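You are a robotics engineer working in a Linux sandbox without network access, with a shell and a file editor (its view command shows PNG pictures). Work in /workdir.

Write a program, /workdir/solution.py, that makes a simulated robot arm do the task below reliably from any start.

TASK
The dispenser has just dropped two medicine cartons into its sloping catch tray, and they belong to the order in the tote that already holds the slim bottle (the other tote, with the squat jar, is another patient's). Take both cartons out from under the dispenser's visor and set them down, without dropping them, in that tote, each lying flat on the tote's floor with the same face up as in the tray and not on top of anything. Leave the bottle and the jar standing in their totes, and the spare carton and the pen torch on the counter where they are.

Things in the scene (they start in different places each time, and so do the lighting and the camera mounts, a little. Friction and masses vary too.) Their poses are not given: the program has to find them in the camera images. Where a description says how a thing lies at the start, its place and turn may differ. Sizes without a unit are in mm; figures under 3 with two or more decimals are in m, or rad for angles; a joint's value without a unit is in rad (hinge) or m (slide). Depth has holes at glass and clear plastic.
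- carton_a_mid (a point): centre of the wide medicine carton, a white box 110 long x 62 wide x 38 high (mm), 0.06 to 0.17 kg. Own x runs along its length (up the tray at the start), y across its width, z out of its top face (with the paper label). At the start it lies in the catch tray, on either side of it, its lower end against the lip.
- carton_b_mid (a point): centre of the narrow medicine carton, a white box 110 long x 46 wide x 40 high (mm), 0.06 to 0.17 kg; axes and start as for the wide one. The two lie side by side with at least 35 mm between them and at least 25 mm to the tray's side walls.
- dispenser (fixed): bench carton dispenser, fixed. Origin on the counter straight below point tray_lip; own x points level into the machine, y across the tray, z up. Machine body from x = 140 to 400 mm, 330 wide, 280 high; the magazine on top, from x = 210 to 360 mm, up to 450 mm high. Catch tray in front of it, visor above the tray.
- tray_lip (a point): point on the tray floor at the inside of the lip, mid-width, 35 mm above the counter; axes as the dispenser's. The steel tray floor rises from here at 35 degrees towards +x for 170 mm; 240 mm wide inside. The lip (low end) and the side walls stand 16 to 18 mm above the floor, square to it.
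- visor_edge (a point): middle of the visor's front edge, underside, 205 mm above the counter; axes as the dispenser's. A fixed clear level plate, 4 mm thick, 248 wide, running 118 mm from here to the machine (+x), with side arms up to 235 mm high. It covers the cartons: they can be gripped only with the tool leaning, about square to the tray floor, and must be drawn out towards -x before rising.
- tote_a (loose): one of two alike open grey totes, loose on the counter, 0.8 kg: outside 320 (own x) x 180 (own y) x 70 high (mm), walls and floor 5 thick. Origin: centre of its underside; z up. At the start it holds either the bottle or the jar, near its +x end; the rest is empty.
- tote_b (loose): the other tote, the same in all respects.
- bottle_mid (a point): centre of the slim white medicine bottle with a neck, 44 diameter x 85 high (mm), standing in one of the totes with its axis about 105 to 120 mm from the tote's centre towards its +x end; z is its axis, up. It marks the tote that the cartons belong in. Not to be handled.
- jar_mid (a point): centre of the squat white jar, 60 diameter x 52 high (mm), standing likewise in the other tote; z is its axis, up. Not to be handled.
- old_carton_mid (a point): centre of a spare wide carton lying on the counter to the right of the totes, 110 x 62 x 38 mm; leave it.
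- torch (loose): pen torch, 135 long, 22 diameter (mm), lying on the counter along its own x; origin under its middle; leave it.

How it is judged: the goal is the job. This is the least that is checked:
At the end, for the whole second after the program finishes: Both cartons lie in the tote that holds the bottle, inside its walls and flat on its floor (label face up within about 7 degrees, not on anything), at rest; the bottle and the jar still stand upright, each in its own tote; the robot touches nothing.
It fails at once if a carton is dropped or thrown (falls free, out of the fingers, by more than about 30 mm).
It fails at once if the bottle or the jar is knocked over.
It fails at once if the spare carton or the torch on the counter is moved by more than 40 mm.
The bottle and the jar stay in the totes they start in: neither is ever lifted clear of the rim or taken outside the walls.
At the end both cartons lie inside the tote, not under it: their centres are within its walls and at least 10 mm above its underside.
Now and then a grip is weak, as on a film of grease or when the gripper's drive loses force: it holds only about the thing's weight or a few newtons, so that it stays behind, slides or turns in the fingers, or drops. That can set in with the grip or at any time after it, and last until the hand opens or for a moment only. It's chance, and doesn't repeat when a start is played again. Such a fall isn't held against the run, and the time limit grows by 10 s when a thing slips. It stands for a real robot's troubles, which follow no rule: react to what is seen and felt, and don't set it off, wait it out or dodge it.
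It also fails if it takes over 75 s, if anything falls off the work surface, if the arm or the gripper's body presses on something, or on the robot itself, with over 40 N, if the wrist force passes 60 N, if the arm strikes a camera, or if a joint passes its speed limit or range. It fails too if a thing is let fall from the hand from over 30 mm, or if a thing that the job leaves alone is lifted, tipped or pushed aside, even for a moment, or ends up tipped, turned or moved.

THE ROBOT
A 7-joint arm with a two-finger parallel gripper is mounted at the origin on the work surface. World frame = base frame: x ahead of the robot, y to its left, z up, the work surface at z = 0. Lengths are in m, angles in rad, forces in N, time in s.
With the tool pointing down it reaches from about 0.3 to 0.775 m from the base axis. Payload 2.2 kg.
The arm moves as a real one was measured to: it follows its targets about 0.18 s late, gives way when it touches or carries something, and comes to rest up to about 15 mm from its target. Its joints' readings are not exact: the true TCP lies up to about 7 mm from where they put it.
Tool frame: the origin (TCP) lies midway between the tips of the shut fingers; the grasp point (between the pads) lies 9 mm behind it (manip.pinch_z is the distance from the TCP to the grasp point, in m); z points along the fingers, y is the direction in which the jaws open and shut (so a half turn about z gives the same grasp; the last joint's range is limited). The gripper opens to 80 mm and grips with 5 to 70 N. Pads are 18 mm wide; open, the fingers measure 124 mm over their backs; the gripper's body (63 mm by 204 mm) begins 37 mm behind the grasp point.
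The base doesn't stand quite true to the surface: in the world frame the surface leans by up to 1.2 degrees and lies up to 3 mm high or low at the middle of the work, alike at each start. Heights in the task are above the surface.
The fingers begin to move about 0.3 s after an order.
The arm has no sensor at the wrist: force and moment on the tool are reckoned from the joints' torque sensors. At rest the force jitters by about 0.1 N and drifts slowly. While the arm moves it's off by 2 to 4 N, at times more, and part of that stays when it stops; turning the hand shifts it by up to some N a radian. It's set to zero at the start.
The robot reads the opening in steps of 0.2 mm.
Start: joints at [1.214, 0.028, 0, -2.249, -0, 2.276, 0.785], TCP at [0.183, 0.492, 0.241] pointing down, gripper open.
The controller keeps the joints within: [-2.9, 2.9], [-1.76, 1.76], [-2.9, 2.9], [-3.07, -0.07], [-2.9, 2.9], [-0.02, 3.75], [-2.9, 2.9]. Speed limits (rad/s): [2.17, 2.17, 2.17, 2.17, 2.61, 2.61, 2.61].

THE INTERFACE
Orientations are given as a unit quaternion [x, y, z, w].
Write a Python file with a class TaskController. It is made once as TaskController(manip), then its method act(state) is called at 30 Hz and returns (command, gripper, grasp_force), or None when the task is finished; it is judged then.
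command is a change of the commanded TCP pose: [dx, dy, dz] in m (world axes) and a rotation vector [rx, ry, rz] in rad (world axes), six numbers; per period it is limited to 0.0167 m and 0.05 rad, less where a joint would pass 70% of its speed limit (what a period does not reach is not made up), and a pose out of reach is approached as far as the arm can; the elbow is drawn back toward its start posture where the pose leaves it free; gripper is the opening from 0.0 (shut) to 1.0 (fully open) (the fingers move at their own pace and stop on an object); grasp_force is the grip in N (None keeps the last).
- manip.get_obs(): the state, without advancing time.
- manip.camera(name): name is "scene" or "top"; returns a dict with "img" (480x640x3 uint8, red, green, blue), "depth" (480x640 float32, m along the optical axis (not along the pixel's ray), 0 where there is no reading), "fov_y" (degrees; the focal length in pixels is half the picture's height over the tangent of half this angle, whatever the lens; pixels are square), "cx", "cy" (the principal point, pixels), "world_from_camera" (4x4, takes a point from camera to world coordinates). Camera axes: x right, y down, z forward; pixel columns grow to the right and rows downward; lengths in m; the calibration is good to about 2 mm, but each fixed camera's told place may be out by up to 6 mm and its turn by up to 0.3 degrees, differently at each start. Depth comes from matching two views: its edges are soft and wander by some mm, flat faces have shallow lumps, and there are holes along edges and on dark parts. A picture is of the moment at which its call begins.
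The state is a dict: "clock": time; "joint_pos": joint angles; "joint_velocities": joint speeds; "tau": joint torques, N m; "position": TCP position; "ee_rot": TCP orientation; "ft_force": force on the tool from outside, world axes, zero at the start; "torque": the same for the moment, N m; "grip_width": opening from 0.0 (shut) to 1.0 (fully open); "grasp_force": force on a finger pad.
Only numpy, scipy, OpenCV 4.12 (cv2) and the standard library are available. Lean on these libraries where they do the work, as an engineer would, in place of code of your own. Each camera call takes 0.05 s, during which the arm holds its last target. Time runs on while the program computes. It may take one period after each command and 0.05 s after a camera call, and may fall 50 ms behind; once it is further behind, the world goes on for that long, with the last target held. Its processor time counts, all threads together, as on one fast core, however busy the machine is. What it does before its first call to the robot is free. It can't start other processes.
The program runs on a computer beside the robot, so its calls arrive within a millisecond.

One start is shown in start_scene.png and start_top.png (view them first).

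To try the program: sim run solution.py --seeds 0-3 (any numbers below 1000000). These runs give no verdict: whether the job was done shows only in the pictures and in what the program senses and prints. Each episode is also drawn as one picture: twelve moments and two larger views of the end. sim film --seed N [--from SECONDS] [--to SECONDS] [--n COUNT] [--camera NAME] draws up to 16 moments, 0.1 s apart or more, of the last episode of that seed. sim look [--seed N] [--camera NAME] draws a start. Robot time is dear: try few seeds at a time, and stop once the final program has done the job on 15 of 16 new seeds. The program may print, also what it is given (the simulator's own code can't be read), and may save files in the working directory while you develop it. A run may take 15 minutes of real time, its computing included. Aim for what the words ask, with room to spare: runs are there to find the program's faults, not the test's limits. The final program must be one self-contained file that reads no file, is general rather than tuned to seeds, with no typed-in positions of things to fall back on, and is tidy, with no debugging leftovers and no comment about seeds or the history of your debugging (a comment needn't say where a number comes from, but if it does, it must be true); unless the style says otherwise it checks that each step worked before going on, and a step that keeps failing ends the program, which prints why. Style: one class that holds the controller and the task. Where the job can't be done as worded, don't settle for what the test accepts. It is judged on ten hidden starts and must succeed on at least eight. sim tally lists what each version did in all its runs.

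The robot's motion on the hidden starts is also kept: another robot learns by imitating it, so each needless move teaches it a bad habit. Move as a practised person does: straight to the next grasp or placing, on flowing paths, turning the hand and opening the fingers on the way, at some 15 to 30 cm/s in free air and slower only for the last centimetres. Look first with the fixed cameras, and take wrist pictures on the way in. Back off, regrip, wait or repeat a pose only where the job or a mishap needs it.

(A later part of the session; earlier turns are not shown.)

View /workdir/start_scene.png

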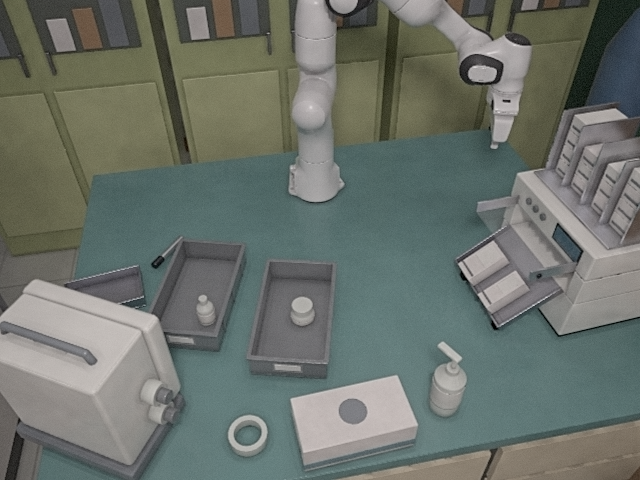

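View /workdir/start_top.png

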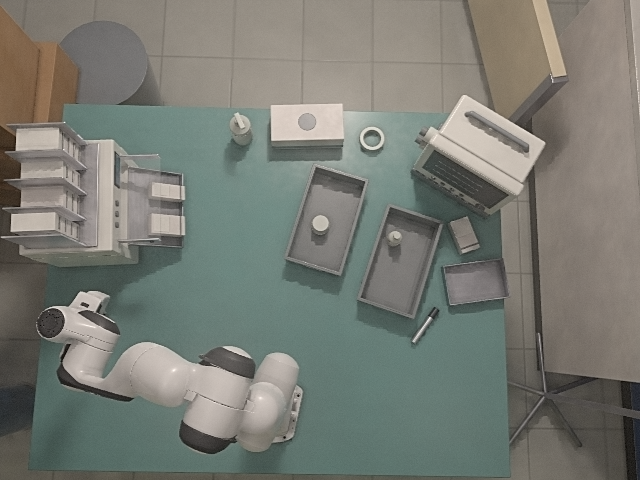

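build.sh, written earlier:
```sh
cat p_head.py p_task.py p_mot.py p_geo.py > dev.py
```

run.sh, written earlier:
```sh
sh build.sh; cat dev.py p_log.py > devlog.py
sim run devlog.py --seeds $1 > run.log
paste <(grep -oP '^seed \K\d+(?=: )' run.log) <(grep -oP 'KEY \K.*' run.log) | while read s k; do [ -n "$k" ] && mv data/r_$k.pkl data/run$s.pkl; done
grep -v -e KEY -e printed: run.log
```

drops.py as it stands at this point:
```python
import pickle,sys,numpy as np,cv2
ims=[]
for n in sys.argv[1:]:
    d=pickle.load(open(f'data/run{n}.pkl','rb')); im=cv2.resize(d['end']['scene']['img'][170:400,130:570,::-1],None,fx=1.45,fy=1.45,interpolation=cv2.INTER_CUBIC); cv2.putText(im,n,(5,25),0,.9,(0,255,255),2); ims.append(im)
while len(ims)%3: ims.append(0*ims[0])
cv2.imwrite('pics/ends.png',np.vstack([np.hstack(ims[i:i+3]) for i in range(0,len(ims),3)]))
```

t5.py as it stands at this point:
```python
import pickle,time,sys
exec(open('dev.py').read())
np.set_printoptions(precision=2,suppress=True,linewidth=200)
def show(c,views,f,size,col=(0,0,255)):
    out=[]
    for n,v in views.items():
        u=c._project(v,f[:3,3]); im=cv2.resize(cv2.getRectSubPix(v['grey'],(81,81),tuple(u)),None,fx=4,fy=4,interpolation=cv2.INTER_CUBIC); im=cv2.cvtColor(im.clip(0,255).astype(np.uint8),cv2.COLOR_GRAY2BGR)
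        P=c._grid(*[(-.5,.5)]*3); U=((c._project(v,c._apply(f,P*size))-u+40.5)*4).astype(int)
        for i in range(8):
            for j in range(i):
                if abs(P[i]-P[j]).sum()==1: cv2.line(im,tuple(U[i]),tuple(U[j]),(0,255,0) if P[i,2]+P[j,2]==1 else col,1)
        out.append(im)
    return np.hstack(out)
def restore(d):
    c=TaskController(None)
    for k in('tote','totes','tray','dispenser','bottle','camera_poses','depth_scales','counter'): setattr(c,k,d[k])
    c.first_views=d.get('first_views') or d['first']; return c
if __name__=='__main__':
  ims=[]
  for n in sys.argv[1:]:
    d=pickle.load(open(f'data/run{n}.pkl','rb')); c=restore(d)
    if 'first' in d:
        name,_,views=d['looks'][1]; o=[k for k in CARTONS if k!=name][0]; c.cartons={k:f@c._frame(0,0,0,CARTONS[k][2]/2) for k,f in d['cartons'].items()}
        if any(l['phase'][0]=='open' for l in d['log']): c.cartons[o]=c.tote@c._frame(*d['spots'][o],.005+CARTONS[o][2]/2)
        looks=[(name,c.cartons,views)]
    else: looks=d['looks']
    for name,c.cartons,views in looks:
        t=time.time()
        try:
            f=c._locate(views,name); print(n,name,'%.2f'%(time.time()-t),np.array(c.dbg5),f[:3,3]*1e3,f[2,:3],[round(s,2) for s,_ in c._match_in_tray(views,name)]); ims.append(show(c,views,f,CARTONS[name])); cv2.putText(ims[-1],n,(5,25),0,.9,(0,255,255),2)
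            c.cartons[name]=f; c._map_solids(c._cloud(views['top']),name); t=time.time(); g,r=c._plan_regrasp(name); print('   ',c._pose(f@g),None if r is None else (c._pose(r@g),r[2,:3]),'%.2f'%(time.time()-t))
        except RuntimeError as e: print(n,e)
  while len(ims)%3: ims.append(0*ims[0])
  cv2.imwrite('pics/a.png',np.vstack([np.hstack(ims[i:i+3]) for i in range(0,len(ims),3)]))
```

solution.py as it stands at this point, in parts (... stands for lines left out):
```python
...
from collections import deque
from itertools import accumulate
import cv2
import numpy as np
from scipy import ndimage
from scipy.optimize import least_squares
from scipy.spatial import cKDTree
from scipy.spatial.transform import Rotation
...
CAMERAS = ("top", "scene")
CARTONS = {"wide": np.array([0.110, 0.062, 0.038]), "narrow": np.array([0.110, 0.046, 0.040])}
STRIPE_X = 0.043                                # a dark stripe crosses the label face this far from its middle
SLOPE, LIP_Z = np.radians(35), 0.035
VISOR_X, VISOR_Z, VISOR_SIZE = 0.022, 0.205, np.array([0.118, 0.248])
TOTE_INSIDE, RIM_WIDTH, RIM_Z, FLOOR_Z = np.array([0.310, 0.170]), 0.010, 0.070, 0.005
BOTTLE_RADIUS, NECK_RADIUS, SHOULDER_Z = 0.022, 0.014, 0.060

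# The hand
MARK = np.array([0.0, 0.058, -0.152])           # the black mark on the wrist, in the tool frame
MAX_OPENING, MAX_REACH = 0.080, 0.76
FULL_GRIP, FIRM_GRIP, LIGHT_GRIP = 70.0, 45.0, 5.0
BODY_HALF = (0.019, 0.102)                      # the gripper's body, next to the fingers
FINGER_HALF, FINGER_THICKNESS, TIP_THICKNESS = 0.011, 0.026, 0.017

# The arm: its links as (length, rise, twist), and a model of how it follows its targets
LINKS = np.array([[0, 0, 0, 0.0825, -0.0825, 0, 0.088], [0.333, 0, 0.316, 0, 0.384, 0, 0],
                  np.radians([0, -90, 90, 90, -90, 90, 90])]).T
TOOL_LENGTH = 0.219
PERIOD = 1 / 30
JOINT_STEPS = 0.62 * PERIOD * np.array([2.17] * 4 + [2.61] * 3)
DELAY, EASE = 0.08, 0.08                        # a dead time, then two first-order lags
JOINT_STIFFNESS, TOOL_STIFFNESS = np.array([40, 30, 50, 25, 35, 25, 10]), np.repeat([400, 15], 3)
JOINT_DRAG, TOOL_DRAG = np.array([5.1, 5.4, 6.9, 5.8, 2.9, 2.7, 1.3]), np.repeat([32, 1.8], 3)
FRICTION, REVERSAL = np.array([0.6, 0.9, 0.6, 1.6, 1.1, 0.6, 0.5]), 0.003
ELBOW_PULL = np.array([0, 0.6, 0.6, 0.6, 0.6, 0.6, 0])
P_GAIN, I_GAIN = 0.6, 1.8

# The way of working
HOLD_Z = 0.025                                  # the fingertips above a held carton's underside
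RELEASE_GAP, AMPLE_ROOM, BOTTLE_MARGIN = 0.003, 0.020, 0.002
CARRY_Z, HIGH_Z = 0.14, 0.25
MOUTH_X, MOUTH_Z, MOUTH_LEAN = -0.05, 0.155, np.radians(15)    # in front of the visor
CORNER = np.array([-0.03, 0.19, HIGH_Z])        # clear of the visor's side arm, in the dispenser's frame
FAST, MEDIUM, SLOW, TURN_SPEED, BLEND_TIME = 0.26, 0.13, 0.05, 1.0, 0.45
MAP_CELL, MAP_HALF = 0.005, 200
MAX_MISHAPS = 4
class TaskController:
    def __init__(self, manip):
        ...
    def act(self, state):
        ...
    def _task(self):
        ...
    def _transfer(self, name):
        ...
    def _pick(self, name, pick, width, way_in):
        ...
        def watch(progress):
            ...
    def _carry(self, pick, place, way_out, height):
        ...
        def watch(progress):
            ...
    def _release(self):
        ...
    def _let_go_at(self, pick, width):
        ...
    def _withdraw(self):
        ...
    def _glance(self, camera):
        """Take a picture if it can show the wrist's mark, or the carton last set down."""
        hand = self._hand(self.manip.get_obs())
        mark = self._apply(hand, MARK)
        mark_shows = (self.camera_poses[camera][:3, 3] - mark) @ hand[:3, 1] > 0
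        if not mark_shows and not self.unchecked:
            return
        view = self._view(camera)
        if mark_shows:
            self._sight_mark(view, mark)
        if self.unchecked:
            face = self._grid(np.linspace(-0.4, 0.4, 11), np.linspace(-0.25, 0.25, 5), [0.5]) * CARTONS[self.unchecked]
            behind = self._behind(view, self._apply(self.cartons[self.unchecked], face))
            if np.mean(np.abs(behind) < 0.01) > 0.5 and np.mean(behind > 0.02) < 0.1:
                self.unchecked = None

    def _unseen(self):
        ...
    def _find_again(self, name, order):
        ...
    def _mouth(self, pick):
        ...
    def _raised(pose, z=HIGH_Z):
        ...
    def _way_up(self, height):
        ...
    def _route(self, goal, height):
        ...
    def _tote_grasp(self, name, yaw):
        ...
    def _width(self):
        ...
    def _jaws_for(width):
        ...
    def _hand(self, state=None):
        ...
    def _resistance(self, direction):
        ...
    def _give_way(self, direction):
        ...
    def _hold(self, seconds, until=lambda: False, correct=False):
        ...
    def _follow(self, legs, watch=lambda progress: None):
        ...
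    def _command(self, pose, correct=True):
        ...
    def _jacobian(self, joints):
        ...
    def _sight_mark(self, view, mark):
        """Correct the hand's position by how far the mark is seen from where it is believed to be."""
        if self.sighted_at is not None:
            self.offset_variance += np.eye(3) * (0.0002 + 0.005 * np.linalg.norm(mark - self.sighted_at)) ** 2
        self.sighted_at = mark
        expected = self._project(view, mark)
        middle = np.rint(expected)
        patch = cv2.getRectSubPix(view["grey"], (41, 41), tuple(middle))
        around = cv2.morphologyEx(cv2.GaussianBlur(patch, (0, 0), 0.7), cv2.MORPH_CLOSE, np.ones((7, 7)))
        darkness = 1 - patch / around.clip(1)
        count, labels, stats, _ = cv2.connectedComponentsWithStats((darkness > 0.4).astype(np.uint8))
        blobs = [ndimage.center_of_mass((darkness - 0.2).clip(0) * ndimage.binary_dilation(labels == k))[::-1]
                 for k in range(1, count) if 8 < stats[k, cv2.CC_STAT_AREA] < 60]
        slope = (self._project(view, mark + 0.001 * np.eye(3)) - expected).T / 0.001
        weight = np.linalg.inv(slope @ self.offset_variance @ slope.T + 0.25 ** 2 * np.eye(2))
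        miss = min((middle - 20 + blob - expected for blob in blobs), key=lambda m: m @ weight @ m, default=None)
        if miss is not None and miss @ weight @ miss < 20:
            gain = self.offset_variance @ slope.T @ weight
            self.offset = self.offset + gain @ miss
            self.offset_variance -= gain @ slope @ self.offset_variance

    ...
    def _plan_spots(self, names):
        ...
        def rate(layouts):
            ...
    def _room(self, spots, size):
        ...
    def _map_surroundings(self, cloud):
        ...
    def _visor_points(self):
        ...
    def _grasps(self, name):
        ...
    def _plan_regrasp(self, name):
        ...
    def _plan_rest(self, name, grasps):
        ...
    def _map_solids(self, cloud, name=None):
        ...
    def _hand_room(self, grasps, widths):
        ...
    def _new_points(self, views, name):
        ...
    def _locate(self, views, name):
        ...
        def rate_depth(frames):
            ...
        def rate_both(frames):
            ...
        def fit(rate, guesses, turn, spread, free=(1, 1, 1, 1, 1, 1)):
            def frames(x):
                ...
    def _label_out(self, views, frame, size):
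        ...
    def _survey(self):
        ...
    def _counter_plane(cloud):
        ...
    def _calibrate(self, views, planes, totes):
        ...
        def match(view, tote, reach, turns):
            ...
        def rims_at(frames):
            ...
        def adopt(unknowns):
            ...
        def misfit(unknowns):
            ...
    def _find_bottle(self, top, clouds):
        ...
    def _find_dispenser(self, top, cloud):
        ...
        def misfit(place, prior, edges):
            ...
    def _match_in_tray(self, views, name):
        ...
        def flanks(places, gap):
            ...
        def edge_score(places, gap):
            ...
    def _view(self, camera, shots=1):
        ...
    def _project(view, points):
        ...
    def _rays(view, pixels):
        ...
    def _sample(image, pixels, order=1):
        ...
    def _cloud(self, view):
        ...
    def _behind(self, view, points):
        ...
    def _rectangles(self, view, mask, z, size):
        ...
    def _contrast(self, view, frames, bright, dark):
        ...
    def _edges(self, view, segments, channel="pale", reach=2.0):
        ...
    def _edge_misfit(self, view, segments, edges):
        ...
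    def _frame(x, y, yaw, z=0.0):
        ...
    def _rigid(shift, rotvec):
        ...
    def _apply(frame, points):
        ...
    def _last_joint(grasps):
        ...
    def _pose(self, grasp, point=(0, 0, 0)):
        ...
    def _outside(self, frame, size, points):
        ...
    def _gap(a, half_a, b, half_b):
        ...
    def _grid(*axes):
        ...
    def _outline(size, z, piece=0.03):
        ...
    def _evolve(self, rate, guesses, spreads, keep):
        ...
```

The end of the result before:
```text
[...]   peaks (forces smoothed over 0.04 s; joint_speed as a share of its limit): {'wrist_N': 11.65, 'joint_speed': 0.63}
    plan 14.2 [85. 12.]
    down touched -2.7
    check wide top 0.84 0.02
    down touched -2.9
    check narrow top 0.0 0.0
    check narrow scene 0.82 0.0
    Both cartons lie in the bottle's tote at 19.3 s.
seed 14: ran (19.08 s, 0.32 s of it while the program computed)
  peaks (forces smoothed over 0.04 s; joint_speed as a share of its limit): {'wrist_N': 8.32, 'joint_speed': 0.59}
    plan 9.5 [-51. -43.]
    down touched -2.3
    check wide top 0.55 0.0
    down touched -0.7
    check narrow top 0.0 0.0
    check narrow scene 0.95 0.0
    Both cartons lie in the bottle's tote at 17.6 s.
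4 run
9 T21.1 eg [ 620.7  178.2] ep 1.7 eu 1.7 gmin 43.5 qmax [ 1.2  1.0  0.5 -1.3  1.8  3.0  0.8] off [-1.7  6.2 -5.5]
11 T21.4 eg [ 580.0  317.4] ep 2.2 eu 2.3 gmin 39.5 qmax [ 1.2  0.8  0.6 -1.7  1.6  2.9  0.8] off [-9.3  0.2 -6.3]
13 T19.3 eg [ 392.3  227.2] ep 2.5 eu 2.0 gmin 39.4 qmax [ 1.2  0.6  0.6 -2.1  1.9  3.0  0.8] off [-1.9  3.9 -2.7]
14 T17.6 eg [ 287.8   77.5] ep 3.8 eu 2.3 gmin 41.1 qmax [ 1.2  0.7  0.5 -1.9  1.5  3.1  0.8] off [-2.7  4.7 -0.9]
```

```bash
cd /workdir; python3 - <<'E'
s=open('src.py').read()
def rep(a,b):
    global s
    assert s.count(a)==1,(s.count(a),a); s=s.replace(a,b)
rep('''        mark_shows = (self.camera_poses[camera][:3, 3] - mark) @ hand[:3, 1] > 0
''','''        sight = (self.camera_poses[camera][:3, 3] - mark) @ hand[:3, :3]
        sight_line = np.linspace(MARK, MARK + 0.18 * sight / np.linalg.norm(sight), 10)
        mark_shows = np.linalg.norm(sight_line[:, :2], axis=1).min() > WRIST_RADIUS
''')
rep("MAX_OPENING, MAX_REACH = 0.080, 0.76","MAX_OPENING, MAX_REACH, WRIST_RADIUS = 0.080, 0.76, 0.047")
rep("HOLD_Z = 0.025 ","HOLD_Z = 0.026 ")
rep("0.0002 + 0.005 *","0.0002 + 0.008 *")
open('src.py','w').write(s)
E
cat > acc.py <<'E'
from t5 import *
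class M:
    def __init__(s,d): s.d=d
    def camera(s,n): return s.d[n]
np.set_printoptions(precision=1)
for n in sys.argv[1:]:
    d=pickle.load(open(f'data/run{n}.pkl','rb')); c=restore(d); c.manip=M(d['end']); v=c._view('scene'); o=[]
    for name,size in CARTONS.items():
        seg,out=c._outline(size,size[2]/2,.008); base=c.tote@c._frame(*d['spots'][name],.005+size[2]/2)
        def rate(x):
            a,b=(c._sample(v['pale'],c._project(v,c._apply(base@c._frame(*x.T),seg.mean(1)+k*out))) for k in(-.002,.002)); return np.tanh((a-b)/40).mean(-1)
        sc,x=c._evolve(rate,np.zeros((50,3)),np.outer(np.geomspace(.004,.0003,15),[1,1,10]),50); o.append('%s %.2f %s'%(name,sc,x*[1e3,1e3,57.3]))
    # bottle shift between the first and the last scene picture
    ang=np.linspace(0,6.28,24); ring=np.c_[np.cos(ang),np.sin(ang),0*ang]; B=[]
    for w in (c.first_views['scene'],v):
        g=c.bottle+c._grid(*[np.linspace(-.008,.008,33)]*2); sc=c._contrast(w,c.tote@c._frame(*g.T,0,.09),ring*.0095,ring*.0145); B.append(np.r_[(g[sc.argmax()]-c.bottle)*1e3,sc.max()])
    print(n,*o,'cap',*B)
E
sh build.sh; python3 acc.py 9 11 13 14; sh run.sh 40,43,44,46 p_drop.py | grep -v drawn
```

```text
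9 wide 0.93 [-4.4 -5.1  0.8] narrow 0.96 [-0.6  1.6  0.1] cap [-3.  1.  1.] [-3.  1.  1.]
11 wide 0.95 [-1.1 -2.8  0.6] narrow 0.76 [-1.5 -0.9 -0.4] cap [0.5 1.5 0.9] [2.5 1.5 0.8]
13 wide 0.91 [-0.4  0.5  1.2] narrow 0.96 [-2.6  0.2  0.7] cap [-2.5 -0.5  1. ] [-2.   0.   0.7]
14 wide 0.86 [2.1 1.8 0.7] narrow 0.83 [-1.3  1.6  1. ] cap [-2.   1.5  0.9] [-2.   1.   0.9]
seed 40: stopped at 75.00 s: out of time (75.0 s, 4.91 s of it while the program computed)
  peaks (forces smoothed over 0.04 s; joint_speed as a share of its limit): {'wrist_N': 8.86, 'joint_speed': 0.55}
    plan 10.8 [-26. -23.]
    will drop 1 0.47
    down touched -2.2
    check wide top 0.73 0.02
    down slipped out of the fingers 119.5
    At 14.4 s the narrow carton slipped out of the fingers.
    found 0.23 [-43. 228.  20.] [-0.  0. -1.]
    plan 11.2 [-26. -23.]
    regrasp rooms [-0.01   0.022  0.022  0.022] [-1. -1.]
    down touched -1.2
    found 0.24 [-56. 278.  20.] [ 0.  0. -1.]
    plan 11.2 [-26. -23.]
    regrasp rooms [0.02  0.022 0.022 0.022] [-1. -1.]
    down touched 0.5
    found 0.23 [-83. 274.  55.] [1. 0. 0.]
    plan 11.2 [-26. -23.]
    regrasp rooms [0.09  0.092 0.092 0.092] [-1. -1.]
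    down touched 0.3
    found 0.23 [-90. 304.  20.] [-0. -0. -1.]
    plan 11.2 [-26. -23.]
    regrasp rooms [0.02  0.022 0.022 0.022] [-1. -1.]
    sight 66.79 [-7.49949649 -0.39597472]
    sight 67.09 [-19.42008394   1.42558762]
    down touched 1.0
seed 43: stopped at 89.72 s: the program stopped with an error, or used up its computing time (89.72 s, 11.9 s of it while the program computed)
  peaks (forces smoothed over 0.04 s; joint_speed as a share of its limit): {'wrist_N': 10.9, 'joint_speed': 0.63}
    Traceback (most recent call last):
      File "/workdir/devlog.py", line 1092, in act
        r = super().act(state)
      File "/workdir/devlog.py", line 1086, in act
        pickle.dump(dict(log=self.log, end={n: self.manip.camera(n) for n in CAMERAS}, **{k: getattr(self, k, None) for k in ('cartons', 'tote', 'totes', 'tray', 'spots', 'bottle', 'dispenser', 'camera_poses', 'depth_scales', 'counter', 'looks', 'first_views')}), open('data/r_%s.pkl' % key, 'wb'))
        ~~~~~~~~~~~^^^^^^^^^^^^^^^^^^^^^^^^^^^^^^^^^^^^^^^^^^^^^^^^^^^^^^^^^^^^^^^^^^^^^^^^^^^^^^^^^^^^^^^^^^^^^^^^^^^^^^^^^^^^^^^^^^^^^^^^^^^^^^^^^^^^^^^^^^^^^^^^^^^^^^^^^^^^^^^^^^^^^^^^^^^^^^^^^^^^^^^^^^^^^^^^^^^^^^^^^^^^^^^^^^^^^^^^^^^^^^^^^^^^^^^^^^^^^^^^^^^^^^^^^^^^^^^^^^^^^^^^^^^^^^^^^^^^^^^
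    OSError: [Errno 27] File too large
    plan 16.7 [-99.   6.]
    will drop 0 2.47
    down slipped out of the fingers 91.3
    At 7.5 s the narrow carton slipped out of the fingers.
    found 0.2 [92. 47. 60.] [-1.  0.  0.]
    plan 16.8 [-99.   6.]
    regrasp rooms [0.026 0.027 0.032 0.033] [-1. -1.]
    down touched -3.5
    found 0.2 [-10. 227.  55.] [-1. -0. -0.]
    plan 16.9 [-99.   6.]
    regrasp rooms [0.063 0.066 0.066 0.08 ] [-1. -1.]
    sight 30.43 [-12.34031995  -3.84162816]
    down touched 1.7
    found 0.2 [ 17. 248.  20.] [-0. -0. -1.]
    plan 16.8 [-99.   6.]
    regrasp rooms [0.014 0.022 0.022 0.022] [-1. -1.]
    sight 46.81 [-6.56680584 -5.18511324]
    sight 47.31 [11.20690279  2.14947866]
    down touched -0.9
    found 0.18 [-13. 227.  55.] [ 1.  0. -0.]
    plan 16.8 [-99.   6.]
    regrasp rooms [0.072 0.075 0.075 0.09 ] [-1. -1.]
    sight 62.14 None
    down touched 2.5
    found 0.2 [ 17. 248.  20.] [-0.  0. -1.]
    plan 16.9 [-99.   6.]
    regrasp rooms [0.014 0.022 0.022 0.022] [-1. -1.]
    sight 78.38 [-3.71013978 -2.18281596]
    sight 78.88 [ 0.97883004 -8.11571984]
    down touched -0.6
    found 0.19 [ -6. 231.  55.] [-1.  0.  0.]
    plan 16.8 [-99.   6.]
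    Stopped at 88.7 s: the time is up.
seed 44: ran (31.77 s, 0.97 s of it while the program computed)
  peaks (forces smoothed over 0.04 s; joint_speed as a share of its limit): {'wrist_N': 12.94, 'joint_speed': 0.69}
    plan 14.0 [ 20. -29.]
    will drop 1 0.05
    down touched -1.8
    check narrow top 0.85 0.0
    down slipped out of the fingers 122.1
    At 14.9 s the wide carton slipped out of the fingers.
    found 0.23 [  73. -423.   43.] [-0.45 -0.02  0.89]
    plan 19.7 [ 20. -29.]
    regrasp rooms [-0.004  0.017  0.02   0.038] [-1.    0.02]
    down touched -0.1
    check wide top 0.0 0.0
    check wide scene 1.0 0.0
    Both cartons lie in the bottle's tote at 30.3 s.
seed 46: ran (30.34 s, 0.88 s of it while the program computed)
  peaks (forces smoothed over 0.04 s; joint_speed as a share of its limit): {'wrist_N': 9.99, 'joint_speed': 0.51}
    plan 17.4 [ 93. -24.]
    will drop 1 0.25
    down touched -2.1
    check wide top 1.0 0.0
    down slipped out of the fingers 120.1
    At 13.8 s the narrow carton slipped out of the fingers.
    found 0.19 [ 117. -174.   20.] [ 0. -0.  1.]
    plan 17.9 [ 93. -24.]
    regrasp rooms [0.022 0.022 0.022 0.026] [-1.     0.026]
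    down touched -1.0
    check narrow top 0.0 0.0
    check narrow scene 0.98 0.0
    Both cartons lie in the bottle's tote at 28.8 s.
4 run
```

```bash
cd /workdir; sim film --seed 43 --from 24 --to 60 --n 9 --camera scene; sed -i "s/d.get('first_views') or d\['first'\]/d.get('first_views') or d.get('first')/" t5.py
cat > acc2.py <<'E'
exec(open('acc.py').read().split('for n in sys')[0])
for n in sys.argv[1:]:
    d=pickle.load(open(f'data/run{n}.pkl','rb')); c=restore(d); c.manip=M(d['end']); v=c._view('scene'); L=d['log']
    rel=[i for i in range(1,len(L)) if L[i]['phase'][0]=='open' and L[i-1]['phase'][0]!='open']
    for name,size in CARTONS.items():
        seg,out=c._outline(size,size[2]/2,.008); base=c.tote@c._frame(*d['spots'][name],.005+size[2]/2)
        def rate(x):
            a,b=(c._sample(v['pale'],c._project(v,c._apply(base@c._frame(*x.T),seg.mean(1)+k*out))) for k in(-.002,.002)); return np.tanh((a-b)/40).mean(-1)
        sc,x=c._evolve(rate,np.zeros((50,3)),np.outer(np.geomspace(.004,.0003,15),[1,1,10]),50); f=base@c._frame(*x)
        i=min(rel,key=lambda i:np.linalg.norm(L[i]['hand'][:3,3]-f[:3,3])); H=L[i+8]['hand']; e=f[:3,3]-H[:3,3]
        print(n,name,'%.2f'%sc,'total',(f-base)[:2,3]*1e3,'vs hand: world',e[:2]*1e3,'tool',(e@H[:3,:2])*1e3,'sighted',(L[i]['offset']-L[i-70]['offset'])*1e3,'r %.2f'%np.linalg.norm(f[:2,3]),'yaw %.1f'%L[i]['target'][3])
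E
python3 acc2.py 0 1 2 3 4 5 6 7 8 9 11 12 13 14
```

```text
picture: /workdir/pics/part_0_43.png
0 wide 0.92 total [-3.3  2.4] vs hand: world [-4.4  2.4] tool [-0.1 -5. ] sighted [ 0.2  1.  -0. ] r 0.45 yaw 1.1
0 narrow 0.88 total [-3.   1.9] vs hand: world [-3.9  2. ] tool [-1.9 -4. ] sighted [-0.6  1.  -0.2] r 0.41 yaw 0.7
1 wide 0.51 total [-1.5 -1.5] vs hand: world [-2.7 -0.8] tool [-1.1 -2.6] sighted [ 0.7  1.  -1.1] r 0.43 yaw 1.4
1 narrow 0.93 total [-4.7 -1.1] vs hand: world [-6.1 -0.5] tool [-3.6 -5. ] sighted [ 0.8  0.5 -1.2] r 0.52 yaw 1.0
2 wide 0.88 total [ 0.1 -1. ] vs hand: world [-1.  -0.4] tool [ 0.2 -1.1] sighted [-0.2  1.  -0.3] r 0.49 yaw 2.2
2 narrow 0.85 total [-0.2 -1.6] vs hand: world [-1.1 -0.3] tool [ 0.2 -1.2] sighted [ 0.   0.9 -0.5] r 0.42 yaw 2.0
3 wide 0.91 total [-5.1 -1.9] vs hand: world [-6.7 -1.6] tool [-6.4 -2.8] sighted [ 0.1  0.2 -0.1] r 0.48 yaw 0.6
3 narrow 0.85 total [-2.9 -2.3] vs hand: world [-4.7 -2.3] tool [-4.5 -2.7] sighted [ 0.2 -1.   0. ] r 0.44 yaw 1.0
4 wide 0.93 total [-5.  -1.2] vs hand: world [-6.4 -0.1] tool [-2.2 -6. ] sighted [ 0.1 -0.1 -0.1] r 0.57 yaw 1.2
4 narrow 0.81 total [-5.7  1.9] vs hand: world [-7.6  0.9] tool [-5.8 -5.1] sighted [ 0.4 -0.1 -0.3] r 0.53 yaw 0.6
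5 wide 0.96 total [-4.8  1.9] vs hand: world [-9.2  2.2] tool [-9.1 -3.2] sighted [ 0.7  2.  -0.5] r 0.63 yaw 0.1
5 narrow 0.90 total [-0.6  0.6] vs hand: world [-1.9  1. ] tool [ 1.5 -1.5] sighted [-0.   0.4 -0.1] r 0.46 yaw 1.9
6 wide 0.55 total [-1.7 -1.2] vs hand: world [-3.4 -1. ] tool [-2.6 -2.6] sighted [ 0.3 -0.7 -0. ] r 0.44 yaw 1.1
6 narrow 0.81 total [-2.3 -2.4] vs hand: world [-3.8 -1.7] tool [-3.  -2.9] sighted [ 0.2 -0.5  0.1] r 0.50 yaw 1.2
7 wide 0.80 total [0.5 1.7] vs hand: world [-1.3  2.7] tool [ 1.7 -2.5] sighted [-0.1  0.4 -0.2] r 0.47 yaw 1.0
7 narrow 0.73 total [1.  0.2] vs hand: world [-1.7  0.6] tool [ 0.3 -1.8] sighted [ 0.4  1.6 -0.7] r 0.55 yaw 1.4
8 wide 0.95 total [-1.8 -2. ] vs hand: world [-3.  -1.6] tool [-2.6 -2.2] sighted [-0.3  0.4  0.3] r 0.49 yaw 1.2
8 narrow 0.87 total [-2.2 -0.2] vs hand: world [-4.2 -0.8] tool [-3.6 -2.5] sighted [-0.   0.9  0.3] r 0.55 yaw 0.8
9 wide 0.93 total [ 6.5 -2.1] vs hand: world [ 5.8 -0.7] tool [-2.9  5. ] sighted [-1.4  3.1 -1.6] r 0.66 yaw 2.0
9 narrow 0.96 total [1.2 1.2] vs hand: world [-0.2  2. ] tool [1.9 0.6] sighted [-0.3  3.7 -1.1] r 0.73 yaw 2.0
11 wide 0.95 total [ 2.2 -2.1] vs hand: world [ 1.2 -1. ] tool [-0.5  1.5] sighted [-0.4  1.6 -1. ] r 0.55 yaw 1.2
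11 narrow 0.76 total [ 0.5 -1.7] vs hand: world [-1.3 -0.6] tool [-0.9 -1.1] sighted [ 1.   2.8 -1.8] r 0.66 yaw 1.3
12 wide 0.89 total [-2.2 -1.7] vs hand: world [-3.1 -1.2] tool [-2.1 -2.5] sighted [-0.3  0.8 -0.1] r 0.64 yaw 1.3
12 narrow 0.67 total [ 0.3 14.7] vs hand: world [-0.7 14.8] tool [14.7 -2.2] sighted [-0.5  0.8  0.2] r 0.46 yaw 1.5
13 wide 0.91 total [-0.6 -0.2] vs hand: world [-2.7 -0.2] tool [-0.9 -2.6] sighted [-0.3  1.7  0.2] r 0.57 yaw 1.3
13 narrow 0.96 total [-1.2 -2.3] vs hand: world [-2.  -1.9] tool [-2.5 -1.1] sighted [-0.4  0.8  0. ] r 0.48 yaw 1.1
14 wide 0.86 total [-1.9  2. ] vs hand: world [-3.2  2.1] tool [ 2.3 -3. ] sighted [ 0.4  1.4 -0.2] r 0.63 yaw 1.7
14 narrow 0.83 total [-1.3  1.6] vs hand: world [-3.9  1.7] tool [-3.9 -1.7] sighted [ 0.1 -0.1  0.3] r 0.48 yaw 0.0
```

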